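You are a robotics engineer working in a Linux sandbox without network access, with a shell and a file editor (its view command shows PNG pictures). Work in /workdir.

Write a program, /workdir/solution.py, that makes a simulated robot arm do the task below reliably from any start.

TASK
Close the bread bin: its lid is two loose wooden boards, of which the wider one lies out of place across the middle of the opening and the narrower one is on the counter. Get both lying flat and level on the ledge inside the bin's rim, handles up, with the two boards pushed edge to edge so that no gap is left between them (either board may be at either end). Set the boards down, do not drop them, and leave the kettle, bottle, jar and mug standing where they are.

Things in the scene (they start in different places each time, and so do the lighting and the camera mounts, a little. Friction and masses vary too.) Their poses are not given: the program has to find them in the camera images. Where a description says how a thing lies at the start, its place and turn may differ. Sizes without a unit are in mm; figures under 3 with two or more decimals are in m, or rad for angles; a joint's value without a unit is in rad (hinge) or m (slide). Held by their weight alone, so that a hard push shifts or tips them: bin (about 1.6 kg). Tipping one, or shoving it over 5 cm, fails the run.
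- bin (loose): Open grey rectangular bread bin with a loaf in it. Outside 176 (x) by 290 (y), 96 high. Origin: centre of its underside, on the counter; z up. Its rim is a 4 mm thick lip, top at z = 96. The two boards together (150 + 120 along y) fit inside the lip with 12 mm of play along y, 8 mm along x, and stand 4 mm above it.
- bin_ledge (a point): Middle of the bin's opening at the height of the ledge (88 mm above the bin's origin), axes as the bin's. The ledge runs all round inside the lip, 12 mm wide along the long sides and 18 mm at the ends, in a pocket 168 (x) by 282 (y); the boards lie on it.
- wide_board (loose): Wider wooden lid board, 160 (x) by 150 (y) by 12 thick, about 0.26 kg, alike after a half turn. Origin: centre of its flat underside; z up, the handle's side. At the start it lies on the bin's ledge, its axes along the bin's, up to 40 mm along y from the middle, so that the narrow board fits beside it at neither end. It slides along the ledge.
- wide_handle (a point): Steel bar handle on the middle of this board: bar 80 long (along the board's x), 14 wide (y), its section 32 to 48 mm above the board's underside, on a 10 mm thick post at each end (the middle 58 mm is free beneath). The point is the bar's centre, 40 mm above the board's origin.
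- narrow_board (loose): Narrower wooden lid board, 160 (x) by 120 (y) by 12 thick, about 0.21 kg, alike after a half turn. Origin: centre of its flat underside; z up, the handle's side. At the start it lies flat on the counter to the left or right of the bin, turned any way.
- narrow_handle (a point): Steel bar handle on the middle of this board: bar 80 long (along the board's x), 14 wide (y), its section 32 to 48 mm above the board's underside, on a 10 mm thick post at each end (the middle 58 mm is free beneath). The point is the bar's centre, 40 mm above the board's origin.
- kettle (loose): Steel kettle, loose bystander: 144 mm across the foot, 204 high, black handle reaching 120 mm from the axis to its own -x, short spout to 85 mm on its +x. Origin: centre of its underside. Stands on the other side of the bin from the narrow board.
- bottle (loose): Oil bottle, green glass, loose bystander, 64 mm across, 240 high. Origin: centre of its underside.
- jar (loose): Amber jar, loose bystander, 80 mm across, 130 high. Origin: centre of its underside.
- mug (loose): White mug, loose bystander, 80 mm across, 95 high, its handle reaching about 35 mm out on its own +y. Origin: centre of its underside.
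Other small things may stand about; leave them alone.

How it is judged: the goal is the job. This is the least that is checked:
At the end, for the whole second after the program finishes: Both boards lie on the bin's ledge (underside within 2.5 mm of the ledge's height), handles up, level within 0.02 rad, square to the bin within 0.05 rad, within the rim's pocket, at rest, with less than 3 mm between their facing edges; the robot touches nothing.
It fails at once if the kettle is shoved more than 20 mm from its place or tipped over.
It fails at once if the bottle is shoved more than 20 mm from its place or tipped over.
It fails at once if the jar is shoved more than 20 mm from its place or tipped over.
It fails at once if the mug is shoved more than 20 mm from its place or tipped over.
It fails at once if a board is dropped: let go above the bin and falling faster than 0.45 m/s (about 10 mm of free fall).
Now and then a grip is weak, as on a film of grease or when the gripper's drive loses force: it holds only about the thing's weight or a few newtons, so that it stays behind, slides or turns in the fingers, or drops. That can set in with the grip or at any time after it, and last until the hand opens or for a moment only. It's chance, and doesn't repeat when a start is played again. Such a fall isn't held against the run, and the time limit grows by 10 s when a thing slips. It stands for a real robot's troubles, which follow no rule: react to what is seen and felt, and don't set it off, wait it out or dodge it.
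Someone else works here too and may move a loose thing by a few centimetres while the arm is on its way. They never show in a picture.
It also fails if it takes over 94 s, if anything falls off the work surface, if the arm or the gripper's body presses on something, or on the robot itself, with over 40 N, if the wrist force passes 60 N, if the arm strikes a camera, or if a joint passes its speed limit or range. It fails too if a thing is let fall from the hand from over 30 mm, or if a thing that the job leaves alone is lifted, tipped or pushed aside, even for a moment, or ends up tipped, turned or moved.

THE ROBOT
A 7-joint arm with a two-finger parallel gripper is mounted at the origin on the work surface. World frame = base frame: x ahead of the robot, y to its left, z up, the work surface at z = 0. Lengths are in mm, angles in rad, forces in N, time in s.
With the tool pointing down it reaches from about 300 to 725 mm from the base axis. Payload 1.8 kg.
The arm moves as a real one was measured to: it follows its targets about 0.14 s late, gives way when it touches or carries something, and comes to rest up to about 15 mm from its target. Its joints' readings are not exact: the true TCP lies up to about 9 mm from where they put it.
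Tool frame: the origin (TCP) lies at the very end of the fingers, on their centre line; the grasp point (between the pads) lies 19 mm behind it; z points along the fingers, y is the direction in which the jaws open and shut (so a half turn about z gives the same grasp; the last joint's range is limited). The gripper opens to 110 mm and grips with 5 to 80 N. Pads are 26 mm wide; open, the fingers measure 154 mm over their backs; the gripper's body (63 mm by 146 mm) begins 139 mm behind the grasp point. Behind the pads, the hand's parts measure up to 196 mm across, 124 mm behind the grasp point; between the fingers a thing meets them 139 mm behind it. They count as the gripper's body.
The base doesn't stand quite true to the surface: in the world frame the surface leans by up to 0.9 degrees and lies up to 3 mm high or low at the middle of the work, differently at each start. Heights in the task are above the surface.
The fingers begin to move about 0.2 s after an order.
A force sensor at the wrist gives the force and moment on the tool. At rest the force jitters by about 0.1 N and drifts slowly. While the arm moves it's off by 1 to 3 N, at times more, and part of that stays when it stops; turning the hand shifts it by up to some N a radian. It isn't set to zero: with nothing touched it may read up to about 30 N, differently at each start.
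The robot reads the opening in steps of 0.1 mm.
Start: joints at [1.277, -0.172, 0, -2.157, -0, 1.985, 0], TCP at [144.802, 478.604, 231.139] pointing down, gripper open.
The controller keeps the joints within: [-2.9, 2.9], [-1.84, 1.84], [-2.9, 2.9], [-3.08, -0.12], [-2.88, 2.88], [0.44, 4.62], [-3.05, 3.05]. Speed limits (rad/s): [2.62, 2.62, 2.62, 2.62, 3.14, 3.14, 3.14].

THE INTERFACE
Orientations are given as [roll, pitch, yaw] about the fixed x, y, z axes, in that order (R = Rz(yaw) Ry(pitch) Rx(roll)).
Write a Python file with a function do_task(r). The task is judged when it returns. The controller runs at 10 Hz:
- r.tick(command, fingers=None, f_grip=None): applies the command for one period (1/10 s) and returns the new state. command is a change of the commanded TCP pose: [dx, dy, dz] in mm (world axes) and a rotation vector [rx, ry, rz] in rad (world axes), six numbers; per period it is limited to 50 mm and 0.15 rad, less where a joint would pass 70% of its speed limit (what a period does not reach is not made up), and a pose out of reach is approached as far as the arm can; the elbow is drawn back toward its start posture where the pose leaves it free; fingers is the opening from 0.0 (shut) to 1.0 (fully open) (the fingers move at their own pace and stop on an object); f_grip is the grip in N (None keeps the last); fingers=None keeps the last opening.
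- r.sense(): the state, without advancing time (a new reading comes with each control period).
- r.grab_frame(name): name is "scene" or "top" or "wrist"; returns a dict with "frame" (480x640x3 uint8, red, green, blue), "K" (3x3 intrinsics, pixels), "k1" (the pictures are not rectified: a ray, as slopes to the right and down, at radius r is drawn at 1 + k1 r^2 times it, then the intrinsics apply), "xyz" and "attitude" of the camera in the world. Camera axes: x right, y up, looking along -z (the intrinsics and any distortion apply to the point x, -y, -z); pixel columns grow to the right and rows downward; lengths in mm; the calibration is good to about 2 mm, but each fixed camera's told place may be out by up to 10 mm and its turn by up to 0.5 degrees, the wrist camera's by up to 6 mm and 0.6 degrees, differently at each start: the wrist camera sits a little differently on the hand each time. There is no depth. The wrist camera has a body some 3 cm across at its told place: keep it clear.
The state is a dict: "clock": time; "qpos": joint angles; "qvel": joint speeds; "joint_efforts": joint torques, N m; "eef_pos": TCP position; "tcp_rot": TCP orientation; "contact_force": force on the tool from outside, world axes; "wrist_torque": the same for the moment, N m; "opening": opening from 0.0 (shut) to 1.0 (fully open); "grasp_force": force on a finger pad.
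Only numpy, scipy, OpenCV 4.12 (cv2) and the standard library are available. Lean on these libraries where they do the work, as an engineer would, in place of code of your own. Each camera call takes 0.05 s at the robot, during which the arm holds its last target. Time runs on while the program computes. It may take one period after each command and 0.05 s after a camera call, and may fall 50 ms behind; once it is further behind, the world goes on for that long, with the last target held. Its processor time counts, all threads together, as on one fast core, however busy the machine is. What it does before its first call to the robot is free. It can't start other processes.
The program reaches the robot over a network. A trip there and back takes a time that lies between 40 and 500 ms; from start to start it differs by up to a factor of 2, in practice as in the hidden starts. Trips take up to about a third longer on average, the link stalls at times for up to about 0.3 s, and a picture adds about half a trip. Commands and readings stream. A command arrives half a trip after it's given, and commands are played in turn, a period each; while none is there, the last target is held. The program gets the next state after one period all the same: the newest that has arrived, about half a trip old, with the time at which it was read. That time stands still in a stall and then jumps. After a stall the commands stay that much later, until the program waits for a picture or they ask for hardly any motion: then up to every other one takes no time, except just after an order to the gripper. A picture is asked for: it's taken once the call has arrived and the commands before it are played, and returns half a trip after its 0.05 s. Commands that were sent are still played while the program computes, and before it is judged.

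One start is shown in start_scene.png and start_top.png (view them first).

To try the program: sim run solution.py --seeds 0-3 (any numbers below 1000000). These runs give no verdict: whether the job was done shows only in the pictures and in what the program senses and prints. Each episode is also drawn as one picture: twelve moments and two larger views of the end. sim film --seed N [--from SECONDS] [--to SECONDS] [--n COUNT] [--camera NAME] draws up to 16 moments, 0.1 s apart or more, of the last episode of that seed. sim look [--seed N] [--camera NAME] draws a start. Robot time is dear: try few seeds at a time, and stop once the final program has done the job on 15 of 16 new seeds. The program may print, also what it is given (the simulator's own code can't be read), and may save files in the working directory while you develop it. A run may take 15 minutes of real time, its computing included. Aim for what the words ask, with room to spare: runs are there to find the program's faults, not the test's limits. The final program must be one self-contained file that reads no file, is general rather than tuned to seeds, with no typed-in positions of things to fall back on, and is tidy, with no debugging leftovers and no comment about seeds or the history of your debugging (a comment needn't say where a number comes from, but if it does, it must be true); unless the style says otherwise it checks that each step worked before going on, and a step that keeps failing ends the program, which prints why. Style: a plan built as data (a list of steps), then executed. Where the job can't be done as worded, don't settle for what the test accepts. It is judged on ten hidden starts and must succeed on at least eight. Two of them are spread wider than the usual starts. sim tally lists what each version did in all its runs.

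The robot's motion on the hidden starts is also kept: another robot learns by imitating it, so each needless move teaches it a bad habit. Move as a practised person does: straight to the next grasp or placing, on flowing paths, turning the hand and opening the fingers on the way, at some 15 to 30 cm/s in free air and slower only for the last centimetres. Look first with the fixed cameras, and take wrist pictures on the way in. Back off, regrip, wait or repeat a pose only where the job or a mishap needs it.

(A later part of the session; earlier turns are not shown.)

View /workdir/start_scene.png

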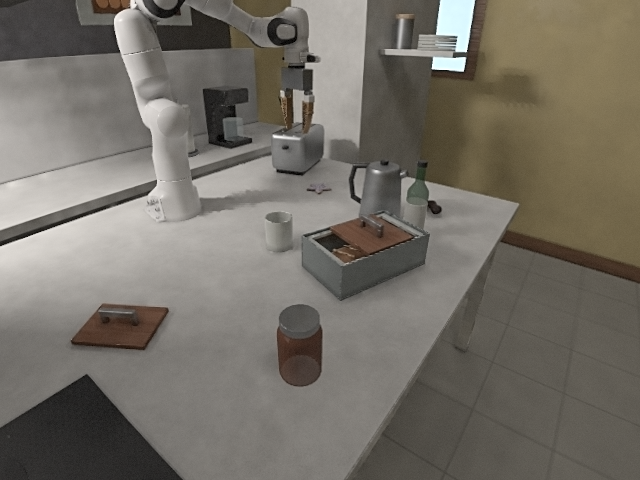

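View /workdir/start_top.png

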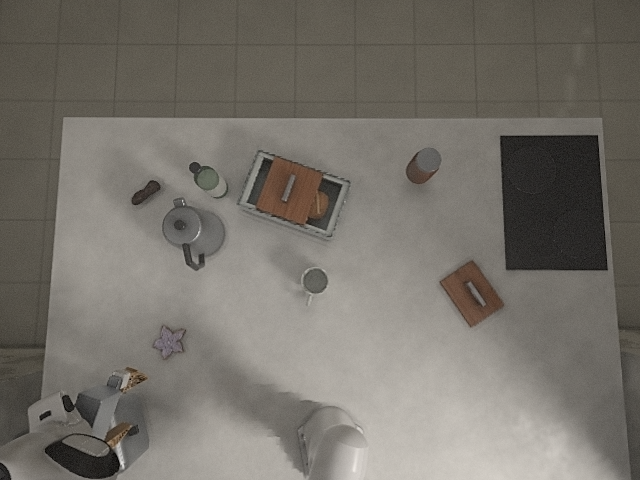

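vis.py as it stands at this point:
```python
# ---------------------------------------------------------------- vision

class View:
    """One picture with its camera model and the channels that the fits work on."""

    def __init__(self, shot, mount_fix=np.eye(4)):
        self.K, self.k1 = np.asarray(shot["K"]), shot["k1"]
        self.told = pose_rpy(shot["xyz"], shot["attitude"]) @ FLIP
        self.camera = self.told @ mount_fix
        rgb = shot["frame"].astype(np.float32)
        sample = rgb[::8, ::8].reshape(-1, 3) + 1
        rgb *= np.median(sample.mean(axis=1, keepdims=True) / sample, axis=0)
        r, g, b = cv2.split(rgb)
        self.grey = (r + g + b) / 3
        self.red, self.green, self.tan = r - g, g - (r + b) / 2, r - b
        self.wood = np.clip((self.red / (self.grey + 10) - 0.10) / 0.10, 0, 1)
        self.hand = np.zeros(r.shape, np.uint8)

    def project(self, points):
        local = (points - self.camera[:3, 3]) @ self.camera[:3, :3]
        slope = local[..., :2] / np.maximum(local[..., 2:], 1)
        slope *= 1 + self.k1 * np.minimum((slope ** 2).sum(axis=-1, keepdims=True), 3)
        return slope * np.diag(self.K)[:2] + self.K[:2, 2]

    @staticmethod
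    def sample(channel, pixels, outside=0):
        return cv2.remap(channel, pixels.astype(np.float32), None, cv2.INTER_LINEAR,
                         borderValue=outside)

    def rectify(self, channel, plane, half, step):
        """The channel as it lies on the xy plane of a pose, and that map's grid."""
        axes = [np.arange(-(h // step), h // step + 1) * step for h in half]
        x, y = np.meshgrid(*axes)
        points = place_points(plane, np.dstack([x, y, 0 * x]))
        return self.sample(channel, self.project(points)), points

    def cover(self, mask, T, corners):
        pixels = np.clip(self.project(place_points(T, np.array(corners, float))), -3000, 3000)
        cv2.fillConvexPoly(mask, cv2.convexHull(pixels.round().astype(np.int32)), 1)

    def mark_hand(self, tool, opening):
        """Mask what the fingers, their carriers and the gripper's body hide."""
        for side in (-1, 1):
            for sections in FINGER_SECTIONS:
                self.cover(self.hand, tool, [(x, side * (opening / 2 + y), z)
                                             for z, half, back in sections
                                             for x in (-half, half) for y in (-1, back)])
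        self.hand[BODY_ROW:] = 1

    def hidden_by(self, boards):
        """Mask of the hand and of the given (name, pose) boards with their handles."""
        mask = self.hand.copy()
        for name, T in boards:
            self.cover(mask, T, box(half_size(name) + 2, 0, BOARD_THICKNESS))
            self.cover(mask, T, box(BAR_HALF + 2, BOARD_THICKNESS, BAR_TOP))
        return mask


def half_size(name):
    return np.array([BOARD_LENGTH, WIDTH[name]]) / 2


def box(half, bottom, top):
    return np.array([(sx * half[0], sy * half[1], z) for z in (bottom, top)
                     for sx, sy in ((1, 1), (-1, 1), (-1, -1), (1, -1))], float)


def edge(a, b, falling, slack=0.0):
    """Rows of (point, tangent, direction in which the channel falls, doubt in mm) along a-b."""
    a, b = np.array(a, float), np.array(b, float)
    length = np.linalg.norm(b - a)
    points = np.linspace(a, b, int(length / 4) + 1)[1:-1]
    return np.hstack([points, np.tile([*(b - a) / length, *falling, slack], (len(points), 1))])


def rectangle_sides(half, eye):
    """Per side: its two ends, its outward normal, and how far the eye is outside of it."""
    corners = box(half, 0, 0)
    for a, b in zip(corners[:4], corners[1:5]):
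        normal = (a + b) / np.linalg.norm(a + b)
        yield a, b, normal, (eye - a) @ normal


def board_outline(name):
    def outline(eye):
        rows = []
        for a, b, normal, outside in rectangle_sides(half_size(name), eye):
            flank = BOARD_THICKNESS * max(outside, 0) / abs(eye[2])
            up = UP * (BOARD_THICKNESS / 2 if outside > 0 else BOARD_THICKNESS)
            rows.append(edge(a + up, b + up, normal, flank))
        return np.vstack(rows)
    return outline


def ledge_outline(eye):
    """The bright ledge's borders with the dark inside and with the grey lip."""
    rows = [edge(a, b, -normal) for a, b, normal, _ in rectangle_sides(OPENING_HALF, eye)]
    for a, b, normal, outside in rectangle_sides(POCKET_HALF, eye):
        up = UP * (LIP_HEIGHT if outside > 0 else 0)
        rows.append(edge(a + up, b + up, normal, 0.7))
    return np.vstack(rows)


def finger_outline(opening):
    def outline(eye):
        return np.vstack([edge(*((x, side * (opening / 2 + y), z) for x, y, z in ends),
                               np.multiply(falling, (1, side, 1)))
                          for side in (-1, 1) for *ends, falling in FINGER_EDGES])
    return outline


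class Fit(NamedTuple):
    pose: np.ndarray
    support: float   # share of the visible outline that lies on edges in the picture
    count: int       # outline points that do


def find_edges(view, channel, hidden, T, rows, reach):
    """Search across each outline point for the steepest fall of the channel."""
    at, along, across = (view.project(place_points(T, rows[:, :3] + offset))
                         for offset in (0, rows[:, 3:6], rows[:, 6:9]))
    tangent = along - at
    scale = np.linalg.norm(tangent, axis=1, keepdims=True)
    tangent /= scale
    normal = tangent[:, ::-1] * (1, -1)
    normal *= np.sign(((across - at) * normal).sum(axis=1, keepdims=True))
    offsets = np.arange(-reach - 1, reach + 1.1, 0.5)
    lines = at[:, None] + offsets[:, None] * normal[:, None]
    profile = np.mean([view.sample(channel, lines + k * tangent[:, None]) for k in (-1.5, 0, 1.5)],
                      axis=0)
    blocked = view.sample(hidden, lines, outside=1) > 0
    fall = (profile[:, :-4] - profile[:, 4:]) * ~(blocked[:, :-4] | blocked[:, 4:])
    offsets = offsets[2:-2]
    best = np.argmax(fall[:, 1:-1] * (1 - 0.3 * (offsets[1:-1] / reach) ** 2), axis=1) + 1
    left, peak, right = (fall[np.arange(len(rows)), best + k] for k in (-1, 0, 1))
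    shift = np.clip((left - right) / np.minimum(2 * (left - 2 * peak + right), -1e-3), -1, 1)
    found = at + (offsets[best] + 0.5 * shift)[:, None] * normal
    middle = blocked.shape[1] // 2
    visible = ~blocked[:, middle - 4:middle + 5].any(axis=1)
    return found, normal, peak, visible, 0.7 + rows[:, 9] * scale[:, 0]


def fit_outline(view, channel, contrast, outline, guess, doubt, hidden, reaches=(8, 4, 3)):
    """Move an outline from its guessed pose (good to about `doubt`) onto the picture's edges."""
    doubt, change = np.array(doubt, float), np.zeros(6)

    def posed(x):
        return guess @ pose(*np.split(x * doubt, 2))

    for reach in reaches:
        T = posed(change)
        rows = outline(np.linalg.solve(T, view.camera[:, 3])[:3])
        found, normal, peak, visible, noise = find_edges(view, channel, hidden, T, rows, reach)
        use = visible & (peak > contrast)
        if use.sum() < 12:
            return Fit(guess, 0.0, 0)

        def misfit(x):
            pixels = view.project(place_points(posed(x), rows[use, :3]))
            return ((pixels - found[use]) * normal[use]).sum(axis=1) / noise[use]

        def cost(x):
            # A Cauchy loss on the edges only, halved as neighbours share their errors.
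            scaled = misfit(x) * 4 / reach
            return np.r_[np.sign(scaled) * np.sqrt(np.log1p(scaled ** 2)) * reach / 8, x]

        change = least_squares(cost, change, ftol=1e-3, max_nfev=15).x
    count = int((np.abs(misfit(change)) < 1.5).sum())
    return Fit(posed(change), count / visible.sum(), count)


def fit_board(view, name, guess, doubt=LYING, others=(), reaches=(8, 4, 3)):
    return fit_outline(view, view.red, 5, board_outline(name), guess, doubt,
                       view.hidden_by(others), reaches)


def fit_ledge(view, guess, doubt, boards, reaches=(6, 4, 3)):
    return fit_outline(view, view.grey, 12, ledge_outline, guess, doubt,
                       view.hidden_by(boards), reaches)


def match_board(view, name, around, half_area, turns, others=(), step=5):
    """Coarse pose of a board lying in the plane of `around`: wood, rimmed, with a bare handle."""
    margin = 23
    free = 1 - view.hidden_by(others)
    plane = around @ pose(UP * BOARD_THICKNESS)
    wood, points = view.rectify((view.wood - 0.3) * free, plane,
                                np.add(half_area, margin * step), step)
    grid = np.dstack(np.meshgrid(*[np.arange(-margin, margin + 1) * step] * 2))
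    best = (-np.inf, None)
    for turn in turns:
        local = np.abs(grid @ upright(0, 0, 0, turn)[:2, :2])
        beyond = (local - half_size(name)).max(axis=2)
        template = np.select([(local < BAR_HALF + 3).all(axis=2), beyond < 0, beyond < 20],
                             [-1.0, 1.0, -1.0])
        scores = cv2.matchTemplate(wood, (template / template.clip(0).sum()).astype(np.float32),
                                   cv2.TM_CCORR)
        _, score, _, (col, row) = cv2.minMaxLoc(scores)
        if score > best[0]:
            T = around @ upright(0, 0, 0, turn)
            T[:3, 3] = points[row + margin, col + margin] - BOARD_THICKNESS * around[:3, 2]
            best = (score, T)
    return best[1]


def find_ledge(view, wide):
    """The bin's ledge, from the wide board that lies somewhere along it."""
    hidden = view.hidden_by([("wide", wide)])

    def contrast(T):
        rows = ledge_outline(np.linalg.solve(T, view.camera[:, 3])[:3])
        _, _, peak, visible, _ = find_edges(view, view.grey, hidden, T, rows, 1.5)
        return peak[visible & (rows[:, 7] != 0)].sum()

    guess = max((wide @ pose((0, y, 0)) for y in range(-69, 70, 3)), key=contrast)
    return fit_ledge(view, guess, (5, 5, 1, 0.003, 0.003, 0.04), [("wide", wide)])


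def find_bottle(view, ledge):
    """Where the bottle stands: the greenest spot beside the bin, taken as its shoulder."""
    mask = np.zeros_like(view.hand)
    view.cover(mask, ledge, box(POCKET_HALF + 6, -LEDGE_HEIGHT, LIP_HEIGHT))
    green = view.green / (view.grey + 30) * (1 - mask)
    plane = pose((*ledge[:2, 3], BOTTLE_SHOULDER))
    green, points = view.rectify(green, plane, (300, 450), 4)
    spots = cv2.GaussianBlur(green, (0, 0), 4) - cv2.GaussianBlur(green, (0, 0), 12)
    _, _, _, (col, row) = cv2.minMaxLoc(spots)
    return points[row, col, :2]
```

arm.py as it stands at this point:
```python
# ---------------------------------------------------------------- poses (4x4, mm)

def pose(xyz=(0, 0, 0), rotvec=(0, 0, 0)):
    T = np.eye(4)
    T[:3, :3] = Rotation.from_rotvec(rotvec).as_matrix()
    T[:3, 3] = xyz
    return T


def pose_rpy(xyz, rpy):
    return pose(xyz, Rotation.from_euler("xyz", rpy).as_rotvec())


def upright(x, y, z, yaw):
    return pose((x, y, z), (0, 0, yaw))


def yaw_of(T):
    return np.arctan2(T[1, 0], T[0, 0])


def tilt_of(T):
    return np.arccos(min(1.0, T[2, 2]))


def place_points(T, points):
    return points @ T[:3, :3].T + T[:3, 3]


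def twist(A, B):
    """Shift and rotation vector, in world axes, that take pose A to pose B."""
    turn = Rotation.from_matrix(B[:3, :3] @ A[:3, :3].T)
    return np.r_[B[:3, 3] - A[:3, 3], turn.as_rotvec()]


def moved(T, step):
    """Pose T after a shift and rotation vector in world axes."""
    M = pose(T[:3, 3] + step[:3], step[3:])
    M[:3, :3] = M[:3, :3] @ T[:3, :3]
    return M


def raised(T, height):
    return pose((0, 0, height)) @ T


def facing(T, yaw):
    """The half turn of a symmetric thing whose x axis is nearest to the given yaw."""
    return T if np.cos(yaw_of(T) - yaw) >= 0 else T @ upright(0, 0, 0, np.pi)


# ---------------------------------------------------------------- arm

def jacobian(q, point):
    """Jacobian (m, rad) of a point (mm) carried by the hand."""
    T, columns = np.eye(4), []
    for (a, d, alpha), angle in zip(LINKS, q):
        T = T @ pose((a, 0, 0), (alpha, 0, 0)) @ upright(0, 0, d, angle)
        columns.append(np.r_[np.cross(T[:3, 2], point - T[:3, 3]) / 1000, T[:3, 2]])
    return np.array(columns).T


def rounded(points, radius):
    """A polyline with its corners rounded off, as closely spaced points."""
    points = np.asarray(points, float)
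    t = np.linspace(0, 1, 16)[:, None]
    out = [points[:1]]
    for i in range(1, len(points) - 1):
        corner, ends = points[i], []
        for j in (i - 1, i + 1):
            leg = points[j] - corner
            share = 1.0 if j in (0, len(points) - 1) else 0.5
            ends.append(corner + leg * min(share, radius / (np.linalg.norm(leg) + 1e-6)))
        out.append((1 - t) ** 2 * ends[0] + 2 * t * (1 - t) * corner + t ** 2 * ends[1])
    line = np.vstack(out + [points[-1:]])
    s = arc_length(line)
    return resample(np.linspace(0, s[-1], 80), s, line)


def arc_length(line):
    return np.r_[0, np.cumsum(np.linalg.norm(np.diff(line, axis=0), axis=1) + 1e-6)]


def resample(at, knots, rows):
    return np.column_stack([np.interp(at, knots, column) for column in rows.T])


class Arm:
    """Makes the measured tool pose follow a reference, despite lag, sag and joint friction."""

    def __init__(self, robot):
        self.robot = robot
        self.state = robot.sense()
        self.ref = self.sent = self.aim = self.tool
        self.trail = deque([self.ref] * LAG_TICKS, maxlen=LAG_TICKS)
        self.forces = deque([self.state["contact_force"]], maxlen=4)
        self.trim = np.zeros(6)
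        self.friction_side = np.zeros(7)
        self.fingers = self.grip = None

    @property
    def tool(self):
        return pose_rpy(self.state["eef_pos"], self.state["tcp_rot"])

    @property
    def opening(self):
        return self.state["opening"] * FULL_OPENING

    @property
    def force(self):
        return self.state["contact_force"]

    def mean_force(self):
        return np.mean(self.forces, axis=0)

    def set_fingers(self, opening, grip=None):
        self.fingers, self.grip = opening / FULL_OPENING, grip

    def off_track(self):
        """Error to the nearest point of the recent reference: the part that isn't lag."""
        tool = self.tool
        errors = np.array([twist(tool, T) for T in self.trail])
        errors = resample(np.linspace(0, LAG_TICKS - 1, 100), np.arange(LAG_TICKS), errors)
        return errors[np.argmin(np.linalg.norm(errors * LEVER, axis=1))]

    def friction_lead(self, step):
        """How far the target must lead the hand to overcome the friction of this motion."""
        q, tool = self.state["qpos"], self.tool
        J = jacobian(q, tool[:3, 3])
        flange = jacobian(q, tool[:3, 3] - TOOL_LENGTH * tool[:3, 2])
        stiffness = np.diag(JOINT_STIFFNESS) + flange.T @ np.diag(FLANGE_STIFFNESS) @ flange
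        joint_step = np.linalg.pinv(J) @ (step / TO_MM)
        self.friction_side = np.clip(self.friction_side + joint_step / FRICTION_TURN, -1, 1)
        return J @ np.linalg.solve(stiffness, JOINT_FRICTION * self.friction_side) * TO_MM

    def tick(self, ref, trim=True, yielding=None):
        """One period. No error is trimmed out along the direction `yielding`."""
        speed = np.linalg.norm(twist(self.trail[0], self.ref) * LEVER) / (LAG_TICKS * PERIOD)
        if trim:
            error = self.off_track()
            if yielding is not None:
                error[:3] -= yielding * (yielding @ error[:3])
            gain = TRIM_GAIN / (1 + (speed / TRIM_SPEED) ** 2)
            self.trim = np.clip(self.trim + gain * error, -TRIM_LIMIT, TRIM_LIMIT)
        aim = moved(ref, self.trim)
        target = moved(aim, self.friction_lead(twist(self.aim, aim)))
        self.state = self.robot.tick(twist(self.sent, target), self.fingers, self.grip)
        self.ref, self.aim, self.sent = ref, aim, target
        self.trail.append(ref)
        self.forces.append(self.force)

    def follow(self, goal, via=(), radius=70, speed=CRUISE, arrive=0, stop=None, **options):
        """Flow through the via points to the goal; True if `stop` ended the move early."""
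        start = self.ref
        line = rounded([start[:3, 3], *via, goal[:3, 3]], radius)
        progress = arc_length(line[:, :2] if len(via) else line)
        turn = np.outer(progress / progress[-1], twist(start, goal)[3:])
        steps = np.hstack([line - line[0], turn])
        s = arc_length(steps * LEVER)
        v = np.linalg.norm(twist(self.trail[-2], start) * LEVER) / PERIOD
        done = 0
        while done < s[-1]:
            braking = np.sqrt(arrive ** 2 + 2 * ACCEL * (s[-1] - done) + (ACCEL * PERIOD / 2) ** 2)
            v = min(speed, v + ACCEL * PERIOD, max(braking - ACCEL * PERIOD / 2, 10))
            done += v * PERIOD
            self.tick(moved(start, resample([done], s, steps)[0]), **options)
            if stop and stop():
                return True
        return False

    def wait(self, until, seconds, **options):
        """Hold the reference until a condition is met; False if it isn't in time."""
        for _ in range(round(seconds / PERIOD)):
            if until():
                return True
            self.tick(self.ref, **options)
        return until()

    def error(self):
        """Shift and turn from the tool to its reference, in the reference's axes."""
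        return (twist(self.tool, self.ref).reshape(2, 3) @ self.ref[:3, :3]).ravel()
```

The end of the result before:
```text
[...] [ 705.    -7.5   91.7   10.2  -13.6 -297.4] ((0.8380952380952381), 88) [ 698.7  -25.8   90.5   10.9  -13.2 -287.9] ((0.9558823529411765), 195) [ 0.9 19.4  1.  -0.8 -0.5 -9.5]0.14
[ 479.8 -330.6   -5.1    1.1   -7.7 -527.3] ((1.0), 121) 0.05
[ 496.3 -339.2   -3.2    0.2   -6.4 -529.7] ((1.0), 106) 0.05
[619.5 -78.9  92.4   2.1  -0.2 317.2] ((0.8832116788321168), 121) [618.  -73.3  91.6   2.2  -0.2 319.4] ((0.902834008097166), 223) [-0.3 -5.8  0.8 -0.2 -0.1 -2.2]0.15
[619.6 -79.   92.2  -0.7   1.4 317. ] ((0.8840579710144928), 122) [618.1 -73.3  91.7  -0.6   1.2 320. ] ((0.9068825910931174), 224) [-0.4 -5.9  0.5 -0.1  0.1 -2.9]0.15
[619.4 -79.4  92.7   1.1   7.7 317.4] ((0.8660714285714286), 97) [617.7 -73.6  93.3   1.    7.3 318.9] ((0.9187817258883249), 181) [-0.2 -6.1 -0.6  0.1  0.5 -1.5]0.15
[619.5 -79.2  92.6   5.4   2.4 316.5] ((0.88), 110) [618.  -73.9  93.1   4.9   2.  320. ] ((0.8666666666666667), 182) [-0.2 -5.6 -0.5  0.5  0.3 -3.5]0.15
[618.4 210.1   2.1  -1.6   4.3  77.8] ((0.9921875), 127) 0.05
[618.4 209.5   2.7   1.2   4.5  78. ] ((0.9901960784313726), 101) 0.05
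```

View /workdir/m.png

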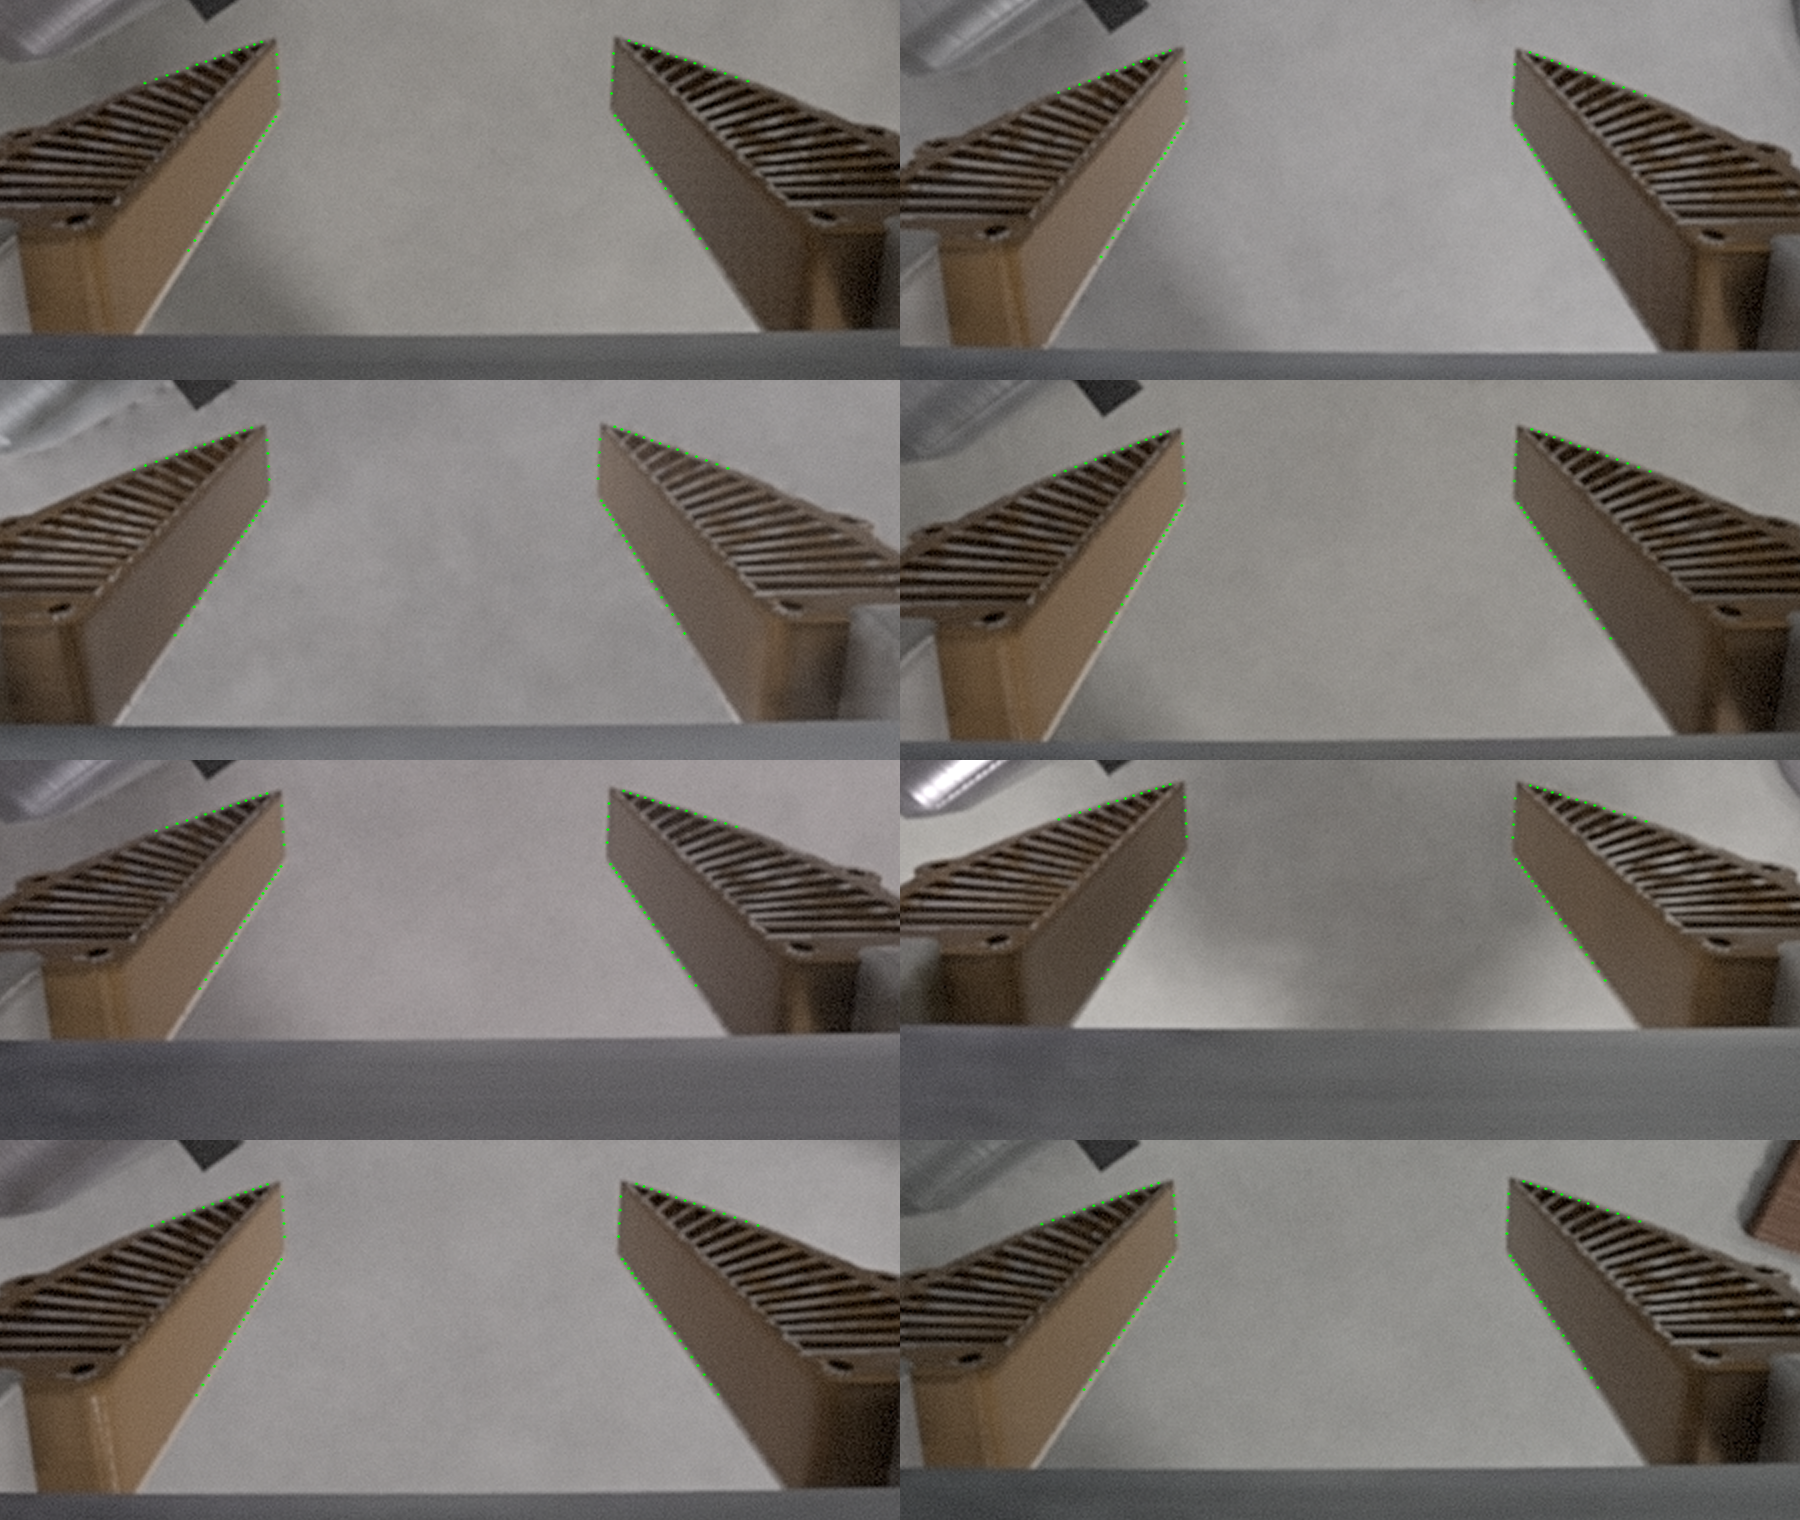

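```bash
cd /workdir; python3 - <<'E'
s=open('head.py').read().rstrip()+'''

# The hand as the wrist camera sees it; y counts outward from a pad's face.
FINGER_EDGES = [((-11.6, 0.6, 0), (11.6, 0.6, 0), (0, 0, 1)),          # two ends, outward
                ((-12.6, 0.6, -2), (-12.2, 0.6, -90), (-1, 0, 0)),
                ((12.6, 2.6, -2), (13.5, 26, -60), (1, 1, 0))]
FINGER_SECTIONS = [[(1, 14, 4), (-60, 15, 28), (-128, 15, 34)],        # z, half width, back
                   [(-122, 15, 30), (-160, 22, 48)]]
BODY_ROW = 400             # the gripper's body fills the picture below this row

# How far a pose may be from its guess: x, y, z and the turns about them.
FROM_ABOVE = (20, 20, 1, 0.003, 0.003, 0.1)
LYING = (30, 30, 10, 0.015, 0.015, 0.2)
IN_PLANE = (8, 8, 1, 0.003, 0.003, 0.04)
IN_HAND = (20, 3, 8, 0.015, 0.04, 0.03)
ANY_WAY = (30, 30, 30, 0.3, 0.3, 0.3)
SEEN = 0.6                 # support from which a fit is believed

# The moves. Heights are those of the fingertips above a board's underside.
HOVER, GRIP_HEIGHT, PUSH_HEIGHT = 80, 20, 23
AIM_HEIGHT = 45            # of the carried board over the ledge, for the last picture
CARRY_HEIGHT = JAR_HEIGHT + 20
BOTTLE_CLEARANCE = 45
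STRADDLE, LOOSE, GRIP_FORCE = 56, 30, 40
PUSH_FORCE, TOUCH_FORCE, BUMP_FORCE = 3.0, 3.0, 9.0
MAX_TRIES = 4

UP = np.array([0.0, 0.0, 1.0])
FLIP = np.diag([1.0, -1.0, -1.0, 1.0])   # half turn about x


'''
open('head.py','w').write(s)
s=open('vis.py').read().replace("(5, 5, 1, 0.003, 0.003, 0.04)","IN_PLANE")
open('vis.py','w').write(s)
s=open('arm.py').read().rstrip()+"\n\n\n"
open('arm.py','w').write(s)
E
cat > job.py <<'E'
# ---------------------------------------------------------------- the steps

class Fault(Exception):
    """A step did not work."""


class Lost(Fault):
    """The board is not where it should be."""


class NoRoom(Fault):
    """The wide board leaves too little room for the narrow one."""


class Unseated(Fault):
    """The narrow board does not lie on the ledge."""


def tool_over(board, height):
    return board @ pose(UP * height) @ FLIP


class Job:
    """What is known of the scene, and the actions that the plan is made of."""

    def __init__(self, robot):
        self.robot, self.arm = robot, Arm(robot)
        self.boards = {}
        self.ledge = self.bottle = self.mount = self.mount_fix = None
        self.end = None          # sign of the ledge's y at the narrow board's end
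        self.held = None         # the narrow board in the tool's frame
        self.taken_from = None

    # -- looking

    def survey(self):
        """Find both boards, the bin and the bottle in the top camera's picture."""
        view = View(self.robot.grab_frame("top"))
        turns = np.arange(-18, 18) * np.pi / 36
        for name, height, half_area in (("wide", LEDGE_HEIGHT, (330, 400)), ("narrow", 0, (330, 600))):
            guess = match_board(view, name, pose((520, 0, height)), half_area, turns,
                                self.boards.items())
            fit = fit_board(view, name, guess, FROM_ABOVE, reaches=(4, 3))
            if fit.support < 0.5:
                self.boards.clear()
                raise Fault(f"the {name} board is not seen from above")
            self.boards[name] = fit.pose
        self.ledge = find_ledge(view, self.boards["wide"]).pose
        self.bottle = find_bottle(view, self.ledge)
        self.end = np.sign(self.on_ledge("narrow")[1, 3])

    def calibrate(self):
        """Learn from the open fingers in its picture how the wrist camera really sits."""
        view, tool = View(self.robot.grab_frame("wrist")), self.arm.tool
        fit = fit_outline(view, view.tan, 3, finger_outline(self.arm.opening), tool,
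                          (5, 5, 5, 0.005, 0.005, 0.008), view.hand, (16, 8, 4, 3))
        if fit.support < SEEN:
            raise Fault("the fingers are not seen in the wrist picture")
        self.mount = np.linalg.solve(tool, view.told)
        self.mount_fix = np.linalg.solve(self.mount, np.linalg.solve(fit.pose, view.told))

    def look(self):
        """A wrist picture, and the tool's pose when it was taken."""
        view = View(self.robot.grab_frame("wrist"), self.mount_fix)
        self.arm.refresh()
        tool = view.told @ np.linalg.inv(self.mount)
        view.mark_hand(tool, self.arm.opening)
        return view, tool

    def locate(self, view, name, doubt=LYING, others=()):
        """Update a board's pose, allowing for its having been moved by some centimetres."""
        known = self.boards[name]
        guesses = known, match_board(view, name, known, (65, 65), np.arange(-6, 7) * 0.07, others)
        fit = max((fit_board(view, name, guess, doubt, others) for guess in guesses),
                  key=lambda fit: fit.count)
        if fit.support < SEEN:
            raise Lost(f"the {name} board is not where it was")
        self.boards[name] = fit.pose

    def locate_bin(self, view):
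        self.locate(view, "wide")
        fit = find_ledge(view, self.boards["wide"])
        if fit.support < SEEN:
            raise Lost("the bin's ledge is not seen")
        self.ledge = fit.pose

    def on_ledge(self, name):
        return np.linalg.solve(self.ledge, self.boards[name])

    def room(self):
        """Length of the pocket that the wide board leaves free."""
        return POCKET_HALF[1] - self.end * self.on_ledge("wide")[1, 3] - WIDTH["wide"] / 2

    def slot(self):
        """The middle of that free length."""
        return self.ledge @ pose((0, self.end * (POCKET_HALF[1] - self.room() / 2), 0))

    # -- moving

    def bump_guard(self, limit=BUMP_FORCE):
        before = self.arm.mean_force()
        return lambda: np.linalg.norm(self.arm.force - before) > limit

    def holding(self):
        return abs(self.arm.opening - 2 * BAR_HALF[1]) < 5

    def check_hold(self):
        if not self.holding():
            self.boards["narrow"] = self.arm.tool @ self.held
            raise Lost("the narrow board slipped from the fingers")

    def travel(self, goal, height, half, radius=80, stop=None):
        """Arc over to the goal at a height, bending the path to keep a rectangle off the bottle."""
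        start = self.arm.ref
        a, b = np.r_[start[:2, 3], max(height, start[2, 3])], np.r_[goal[:2, 3], height]
        span = np.linalg.norm((b - a)[:2])
        aside = np.cross(UP, b - a) / (span + 1e-6)
        yaws = yaw_of(start) + np.linspace(0, twist(start, goal)[5], 80)

        def cost(via):
            line = rounded(via, radius)[:, :2]
            offset = (self.bottle - line) @ (1, 1j) * np.exp(-1j * yaws)
            outside = np.abs([offset.real, offset.imag]).T - half
            gap = np.linalg.norm(outside.clip(0), axis=1) - BOTTLE_RADIUS
            return arc_length(line)[-1] + ((BOTTLE_CLEARANCE - gap).clip(0) ** 2).mean()

        routes = [[a, b]]
        if height < BOTTLE_HEIGHT + 20:
            routes += [[a, (a + b) / 2 + aside * bend, b] for bend in range(-160, 161, 20)]
        return self.arm.follow(goal, min(routes, key=cost), radius, stop=stop)

    def reach(self, name, height=None):
        """Bring the open fingers over a board's handle and take a closer look."""
        arm, board = self.arm, self.boards[name]
        if name == "narrow":
            bearing = np.arctan2(board[1, 3], board[0, 3])
            board = facing(board, np.clip(yaw_of(self.ledge), bearing - 0.9, bearing + 0.9))
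        self.boards[name] = board
        goal = tool_over(board, HOVER)
        arm.set_fingers(STRADDLE)
        if np.linalg.norm(twist(arm.ref, goal)[:2]) < 50:
            arm.follow(goal, [(*arm.ref[:2, 3], max(arm.ref[2, 3], goal[2, 3]))])
        else:
            self.travel(goal, height or max(self.ledge[2, 3] + HOVER, goal[2, 3]), (20, 55), 130)
        view, _ = self.look()
        if name == "wide":
            self.locate_bin(view)
        else:
            self.locate(view, name, ANY_WAY if tilt_of(board) > 0.05 else LYING)

    def push(self, name):
        """Slide a board along the ledge by its handle, with one finger, until it is stopped."""
        arm = self.arm
        direction = -self.end * self.ledge[:3, 1]
        board = self.on_ledge(name)
        if name == "wide":
            home = POCKET_HALF[1] - WIDTH["wide"] / 2
        else:
            home = -self.end * self.on_ledge("wide")[1, 3] - sum(WIDTH.values()) / 2
        slack = arm.fingers * FULL_OPENING / 2 - BAR_HALF[1]

        def tool_at(along):
            return tool_over(self.ledge @ pose((board[0, 3], -self.end * along, 0)), PUSH_HEIGHT)

        goal, via = tool_at(home + slack), []
        if arm.ref[2, 3] > goal[2, 3] + 20:
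            via = [tool_at(min(-self.end * board[1, 3] + slack - 14, home + slack - 10))[:3, 3]]
        before, bumped = arm.mean_force(), self.bump_guard()

        def stopped():
            return ((before - arm.force) @ direction > PUSH_FORCE
                    or twist(goal, arm.tool)[:3] @ direction > 2)

        if not arm.follow(goal, via, 20, speed=130, arrive=12, stop=bumped):
            arm.follow(tool_at(home + slack + 20), speed=12, stop=stopped, yielding=direction)
        short = twist(arm.tool, goal)[:3] @ direction
        arm.set_fingers(STRADDLE)
        arm.follow(moved(arm.ref, np.r_[twist(arm.ref, arm.tool)[:3] @ direction * direction
                                        - 6 * direction, 0, 0, 0]), trim=False)
        self.boards[name] = self.ledge @ pose((board[0, 3], -self.end * (home - max(short, 0)), 0))
        if bumped() and short > 8:
            raise Fault(f"the hand was stopped {short:.0f} mm early")

    def check_room(self):
        self.locate_bin(self.look()[0])
        if self.room() < WIDTH["narrow"] + 9:
            raise NoRoom(f"the wide board leaves only {self.room():.0f} mm")

    def grasp(self):
        """Come down round the narrow board's handle and close on it."""
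        arm, board = self.arm, self.boards["narrow"]
        bumped = self.bump_guard(6)
        arm.follow(tool_over(board, GRIP_HEIGHT), [tool_over(board, BAR_TOP + 8)[:3, 3]], 25,
                   speed=120, stop=bumped)
        arm.wait(lambda: bumped() or (np.abs(arm.error()[:3]) < (6, 4, 5)).all(), 1.5)
        if bumped():
            raise Fault("a finger met something on the way to the handle")
        arm.set_fingers(0, GRIP_FORCE)
        arm.wait(lambda: arm.opening < 2 * BAR_HALF[1] + 2 and arm.state["grasp_force"] > 10
                 or arm.opening < 5, 1.5, trim=False)
        if not self.holding():
            raise Fault("the fingers did not close on the handle")
        self.held = np.linalg.solve(arm.tool, board)
        self.held[1, 3] = 0
        if tilt_of(board) < 0.05 and board[2, 3] < 20:
            self.taken_from = board

    def carry_to(self, board):
        """Lift the held board over whatever may stand about and bring it to a pose."""
        arm = self.arm
        goal, bumped = board @ np.linalg.inv(self.held), self.bump_guard()
        height = self.ledge[2, 3] - LEDGE_HEIGHT + CARRY_HEIGHT + self.held[2, 3]
        stopped = self.travel(goal, height, half_size("narrow"),
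                              stop=lambda: bumped() or not self.holding())
        self.check_hold()
        if stopped:
            raise Fault("the carried board met something")

    def carry(self):
        self.carry_to(raised(self.slot(), AIM_HEIGHT))

    def aim(self):
        """See in one picture how the board sits in the hand and where the bin now is."""
        view, tool = self.look()
        self.check_hold()
        fit = fit_board(view, "narrow", tool @ self.held, IN_HAND)
        if fit.support < 0.85:
            fit = max([fit, *held_board_fits(view, tool)], key=lambda fit: fit.count)
        if fit.support < SEEN:
            raise Fault("the board is not seen in the hand")
        self.held, self.boards["narrow"] = np.linalg.solve(tool, fit.pose), fit.pose
        along_ledge = self.on_ledge("wide")
        self.locate(view, "wide", IN_PLANE, [("narrow", fit.pose)])
        self.ledge = self.boards["wide"] @ np.linalg.inv(along_ledge)

    def lower_onto(self, board):
        """Lower the held board until it is borne; returns how much too high it stopped."""
        arm = self.arm
        goal, bumped = board @ np.linalg.inv(self.held), self.bump_guard(6)
        gate = raised(goal, LIP_HEIGHT + 7)

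        def upset():
            return bumped() or not self.holding()

        def lined_up():
            return (np.abs(np.delete(arm.error(), 2)) < (1.5, 2.5, 0.02, 0.02, 0.012)).all()

        arm.follow(gate, [raised(gate, 15)[:3, 3]], 15, speed=70, arrive=25, stop=upset)
        arm.wait(lambda: upset() or lined_up(), 3)
        before = arm.mean_force()

        def borne():
            return (arm.force - before)[2] > TOUCH_FORCE or upset()

        if not (upset() or arm.follow(goal, speed=35, arrive=12, stop=borne, yielding=UP)):
            arm.follow(raised(goal, -15), speed=12, stop=borne, yielding=UP)
        self.check_hold()
        self.boards["narrow"] = board
        return arm.tool[2, 3] - goal[2, 3]

    def release(self):
        arm = self.arm
        arm.set_fingers(LOOSE)
        arm.tick(raised(arm.ref, max(arm.tool[2, 3] - arm.ref[2, 3], 0)), trim=False)
        if not arm.wait(lambda: arm.opening > 2 * BAR_HALF[1] + 3, 2, trim=False):
            raise Fault("the fingers did not open")

    def set_down(self):
        excess = self.lower_onto(self.slot())
        if excess > LIP_HEIGHT / 2:
            raise Fault(f"the board was stopped {excess:.0f} mm above the ledge")

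    def withdraw(self):
        self.arm.follow(tool_over(self.boards["narrow"], HOVER + 30),
                        [raised(self.arm.ref, 50)[:3, 3]], 40)

    def inspect(self):
        """Check that the narrow board lies in the pocket and against the wide one."""
        self.arm.wait(lambda: False, 0.1)
        view, _ = self.look()

    # -- remedies

    def search(self):
        raise NotImplementedError


# ---------------------------------------------------------------- the plan

class Retry(NamedTuple):
    """What to do about a fault: an optional remedy, then the plan again from a step."""
    step: str
    remedy: Callable = None


@dataclass
class Step:
    name: str
    action: Callable
    on_fault: dict
    args: tuple = ()


def build_plan():
    refetch = Retry("reach for the narrow board", Job.search)
    return [
        Step("survey the counter", Job.survey, {}),
        Step("calibrate the wrist camera", Job.calibrate, {}),
        Step("reach for the wide board", Job.reach, {}, ("wide", BOTTLE_HEIGHT + 35)),
        Step("slide the wide board to its end", Job.push,
             {Fault: Retry("reach for the wide board")}, ("wide",)),
        Step("check the room left", Job.check_room,
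             {NoRoom: Retry("slide the wide board to its end"), Lost: Retry("reach for the wide board")}),
        Step("reach for the narrow board", Job.reach, {Lost: refetch}, ("narrow",)),
        Step("grasp its handle", Job.grasp, {Fault: Retry("reach for the narrow board")}),
        Step("carry it over the bin", Job.carry, {Lost: refetch}),
        Step("aim at the free end", Job.aim, {Lost: refetch}),
        Step("set it down", Job.set_down, {Lost: refetch, Fault: Retry("carry it over the bin")}),
        Step("let go", Job.release, {}),
        Step("push it against the wide board", Job.push, {}, ("narrow",)),
        Step("withdraw", Job.withdraw, {}),
        Step("inspect the lid", Job.inspect, {}),
    ]


def execute(plan, job):
    """Run the steps in order. A fault with no entry in `on_fault` repeats its own step."""
    names = [step.name for step in plan]
    failures, index, remedy = Counter(), 0, None
    while index < len(plan):
        step = plan[index]
        try:
            if remedy:
                remedy(job)
                remedy = None
            step.action(job, *step.args)
            index += 1
        except Fault as fault:
            failures[step.name] += 1
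            print(f"{job.arm.state['clock']:.1f} s, {step.name}: {fault}")
            if failures[step.name] >= MAX_TRIES:
                print(f"Giving up: '{step.name}' failed {MAX_TRIES} times.")
                return
            if remedy is None:
                retry = step.on_fault.get(type(fault)) or step.on_fault.get(Fault, Retry(step.name))
                index, remedy = names.index(retry.step), retry.remedy
    print(f"The bread bin is closed after {job.arm.state['clock']:.1f} s.")


def do_task(r):
    execute(build_plan(), Job(r))
E
python3 - <<'E'
s=open('/workdir/arm.py').read()
s=s.replace('''    def mean_force(self):''','''    def refresh(self):
        """Catch up after a pause in the commands."""
        self.state = self.robot.sense()
        self.trail.extend([self.ref] * (LAG_TICKS // 2))
        self.forces.extend([self.force] * 3)

    def mean_force(self):''')
open('/workdir/arm.py','w').write(s)
s=open('/workdir/vis.py').read()
s=s.replace('''def find_ledge(''','''def held_board_fits(view, tool):
    """Fits of the narrow board for the ways in which it can slide and swing between the pads."""
    for swing in np.linspace(-0.6, 0.6, 7):
        around = tool @ pose((0, 0, -10), (0, swing, 0)) @ FLIP @ pose((0, 0, -40))
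        guess = match_board(view, "narrow", around, (45, 0), [0])
        yield fit_board(view, "narrow", guess, (20, 3, 15, 0.015, 0.2, 0.03), reaches=(14, 8, 4, 3))


def find_ledge(''')
open('/workdir/vis.py','w').write(s)
E
cat > dbg.py <<'E'

import pickle,time,traceback
np.set_printoptions(precision=1,suppress=True,linewidth=200)
def p6(T):return np.r_[T[:3,3],Rotation.from_matrix(T[:3,:3]).as_euler('xyz')*1000]
HOOK=None
def do_task(r):
    L=[];F=[];cur=['']
    class W:
        def sense(s):return r.sense()
        def tick(s,c,f=None,g=None):
            if HOOK: c,f,g=HOOK(job,cur[0],c,f,g)
            st=r.tick(c,f,g);L.append((cur[0],job.arm.ref.copy(),job.arm.trim.copy(),st,np.array(c)));return st
        def grab_frame(s,n):
            f=r.grab_frame(n);F.append(dict(step=cur[0],cam=n,shot=f,state=r.sense()));return f
    job=Job(W());plan=build_plan()
    def wrap(st):
        a=st.action
        def f(j,*x):
            cur[0]=st.name;n=len(F)
            try:a(j,*x)
            finally:
                for q in F:q.setdefault('after',dict(boards=dict(j.boards),ledge=j.ledge,fix=j.mount_fix,mount=j.mount,end=j.end,held=j.held,bottle=j.bottle))
                if j.ledge is not None and st.action and 'calib' not in st.name and (len(F)>n or 'down' in st.name):
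                    print('%.1f %-14.14s'%(j.arm.state['clock'],st.name.replace('reach for the','to')),'L',p6(j.ledge),'W',p6(j.on_ledge('wide'))[[0,1,2,5]],'N',p6(np.linalg.solve(j.ledge,j.arm.tool@j.held) if 'down' in st.name else j.on_ledge('narrow')))
        st.action=f
    for st in plan:wrap(st)
    try:execute(plan,job)
    except Exception:traceback.print_exc();print(traceback.format_exc())
    name='/workdir/data/r_%d.pkl'%int(time.time()*1000%1e9)
    print(name[9:]);pickle.dump((L,F),open(name,'wb'))
E
cat > mk.sh <<'E'
cd /workdir; cat head.py arm.py vis.py job.py > solution.py; cat solution.py dbg.py > dev.py
E
sh mk.sh; sim run dev.py --seeds 0-1
```

```text
seed 0: ran (22.83 s, 0.5 s of it while the program computed)
  peaks (forces smoothed over 0.04 s; joint_speed as a share of its limit): {'wrist_N': 4.69, 'joint_speed': 0.22}
  printed:
    0.0 survey the cou L [ 604.     3.6   87.7   -0.1    0.  -342.3] W [ 3.6 33.8  0.5 -2.6] N [  55.5 -283.7  -87.7   -0.1   -0.  1624. ]
    5.0 to wide board  L [ 602.6    6.8   95.3    5.2    1.8 -338.9] W [ 2.6 32.3  1.3 11.8] N [  57.1 -287.   -93.6   -1.6    5.3 1620.7]
    7.7 check the room L [ 604.7    9.8   94.5   13.9    0.1 -349.5] W [ 2.  66.3  0.8  3.5] N [  59.  -290.7  -90.4    0.8   13.9 1631.2]
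    11.1 to narrow boar L [ 604.7    9.8   94.5   13.9    0.1 -349.5] W [ 2.  66.3  0.8  3.5] N [   62.6  -291.3   -86.4     5.3    -6.1 -1502.9]
    15.9 aim at the fre L [ 606.     8.9   95.1   14.3   -0.4 -347.2] W [ 2.  66.3  0.8  3.5] N [ -7.5 -74.8  44.5   1.3   5.1 -30.1]
    17.8 set it down    L [ 606.     8.9   95.1   14.3   -0.4 -347.2] W [ 2.  66.3  0.8  3.5] N [  0.8 -74.5  -0.5   0.6  -1.3  -1. ]
    21.4 inspect the li L [ 606.     8.9   95.1   14.3   -0.4 -347.2] W [ 2.  66.3  0.8  3.5] N [  0. -69.   0.  -0.   0.   0.]
    The bread bin is closed after 21.4 s.
    data/r_215555371.pkl
seed 1: ran (21.92 s, 0.46 s of it while the program computed)
  peaks (forces smoothed over 0.04 s; joint_speed as a share of its limit): {'wrist_N': 4.82, 'joint_speed': 0.23}
  printed:
    0.0 survey the cou L [608.8 -63.7  87.2   1.    0.2 316.1] W [-0.4 -6.2  0.9  5.2] N [  86.8  264.5  -87.6   -0.9   -0.4 -245.5]
    4.9 to wide board  L [621.8 -75.8  93.5  -1.3   2.3 317.3] W [-0.1 -6.2 -0.8 -1.1] N [  78.7  280.2  -93.1    1.8   -1.8 -246.7]
    8.5 check the room L [621.5 -77.9  92.7   1.5   2.9 314.2] W [  2.5 -66.5  -0.1  -1.9] N [  78.8  282.1  -93.    -0.8   -3.1 -243.6]
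    11.2 to narrow boar L [621.5 -77.9  92.7   1.5   2.9 314.2] W [  2.5 -66.5  -0.1  -1.9] N [  88.4  269.7  -89.5    0.8   -0.9 -239.2]
    15.0 aim at the fre L [621.9 -77.1  92.5   1.4   2.8 315.3] W [  2.5 -66.5  -0.1  -1.9] N [  1.2  71.9  48.5  -5.    6.9 -10.4]
    17.0 set it down    L [621.9 -77.1  92.5   1.4   2.8 315.3] W [  2.5 -66.5  -0.1  -1.9] N [ 0.1 76.2 -0.5 -1.6 -4.   1.7]
    20.5 inspect the li L [621.9 -77.1  92.5   1.4   2.8 315.3] W [  2.5 -66.5  -0.1  -1.9] N [ 0.  68.5  0.  -0.   0.  -0. ]
    The bread bin is closed after 20.5 s.
    data/r_215554099.pkl
seed 0 drawn, picture: /workdir/pics/film_12_0.png
seed 1 drawn, picture: /workdir/pics/film_12_1.png
2 run
```

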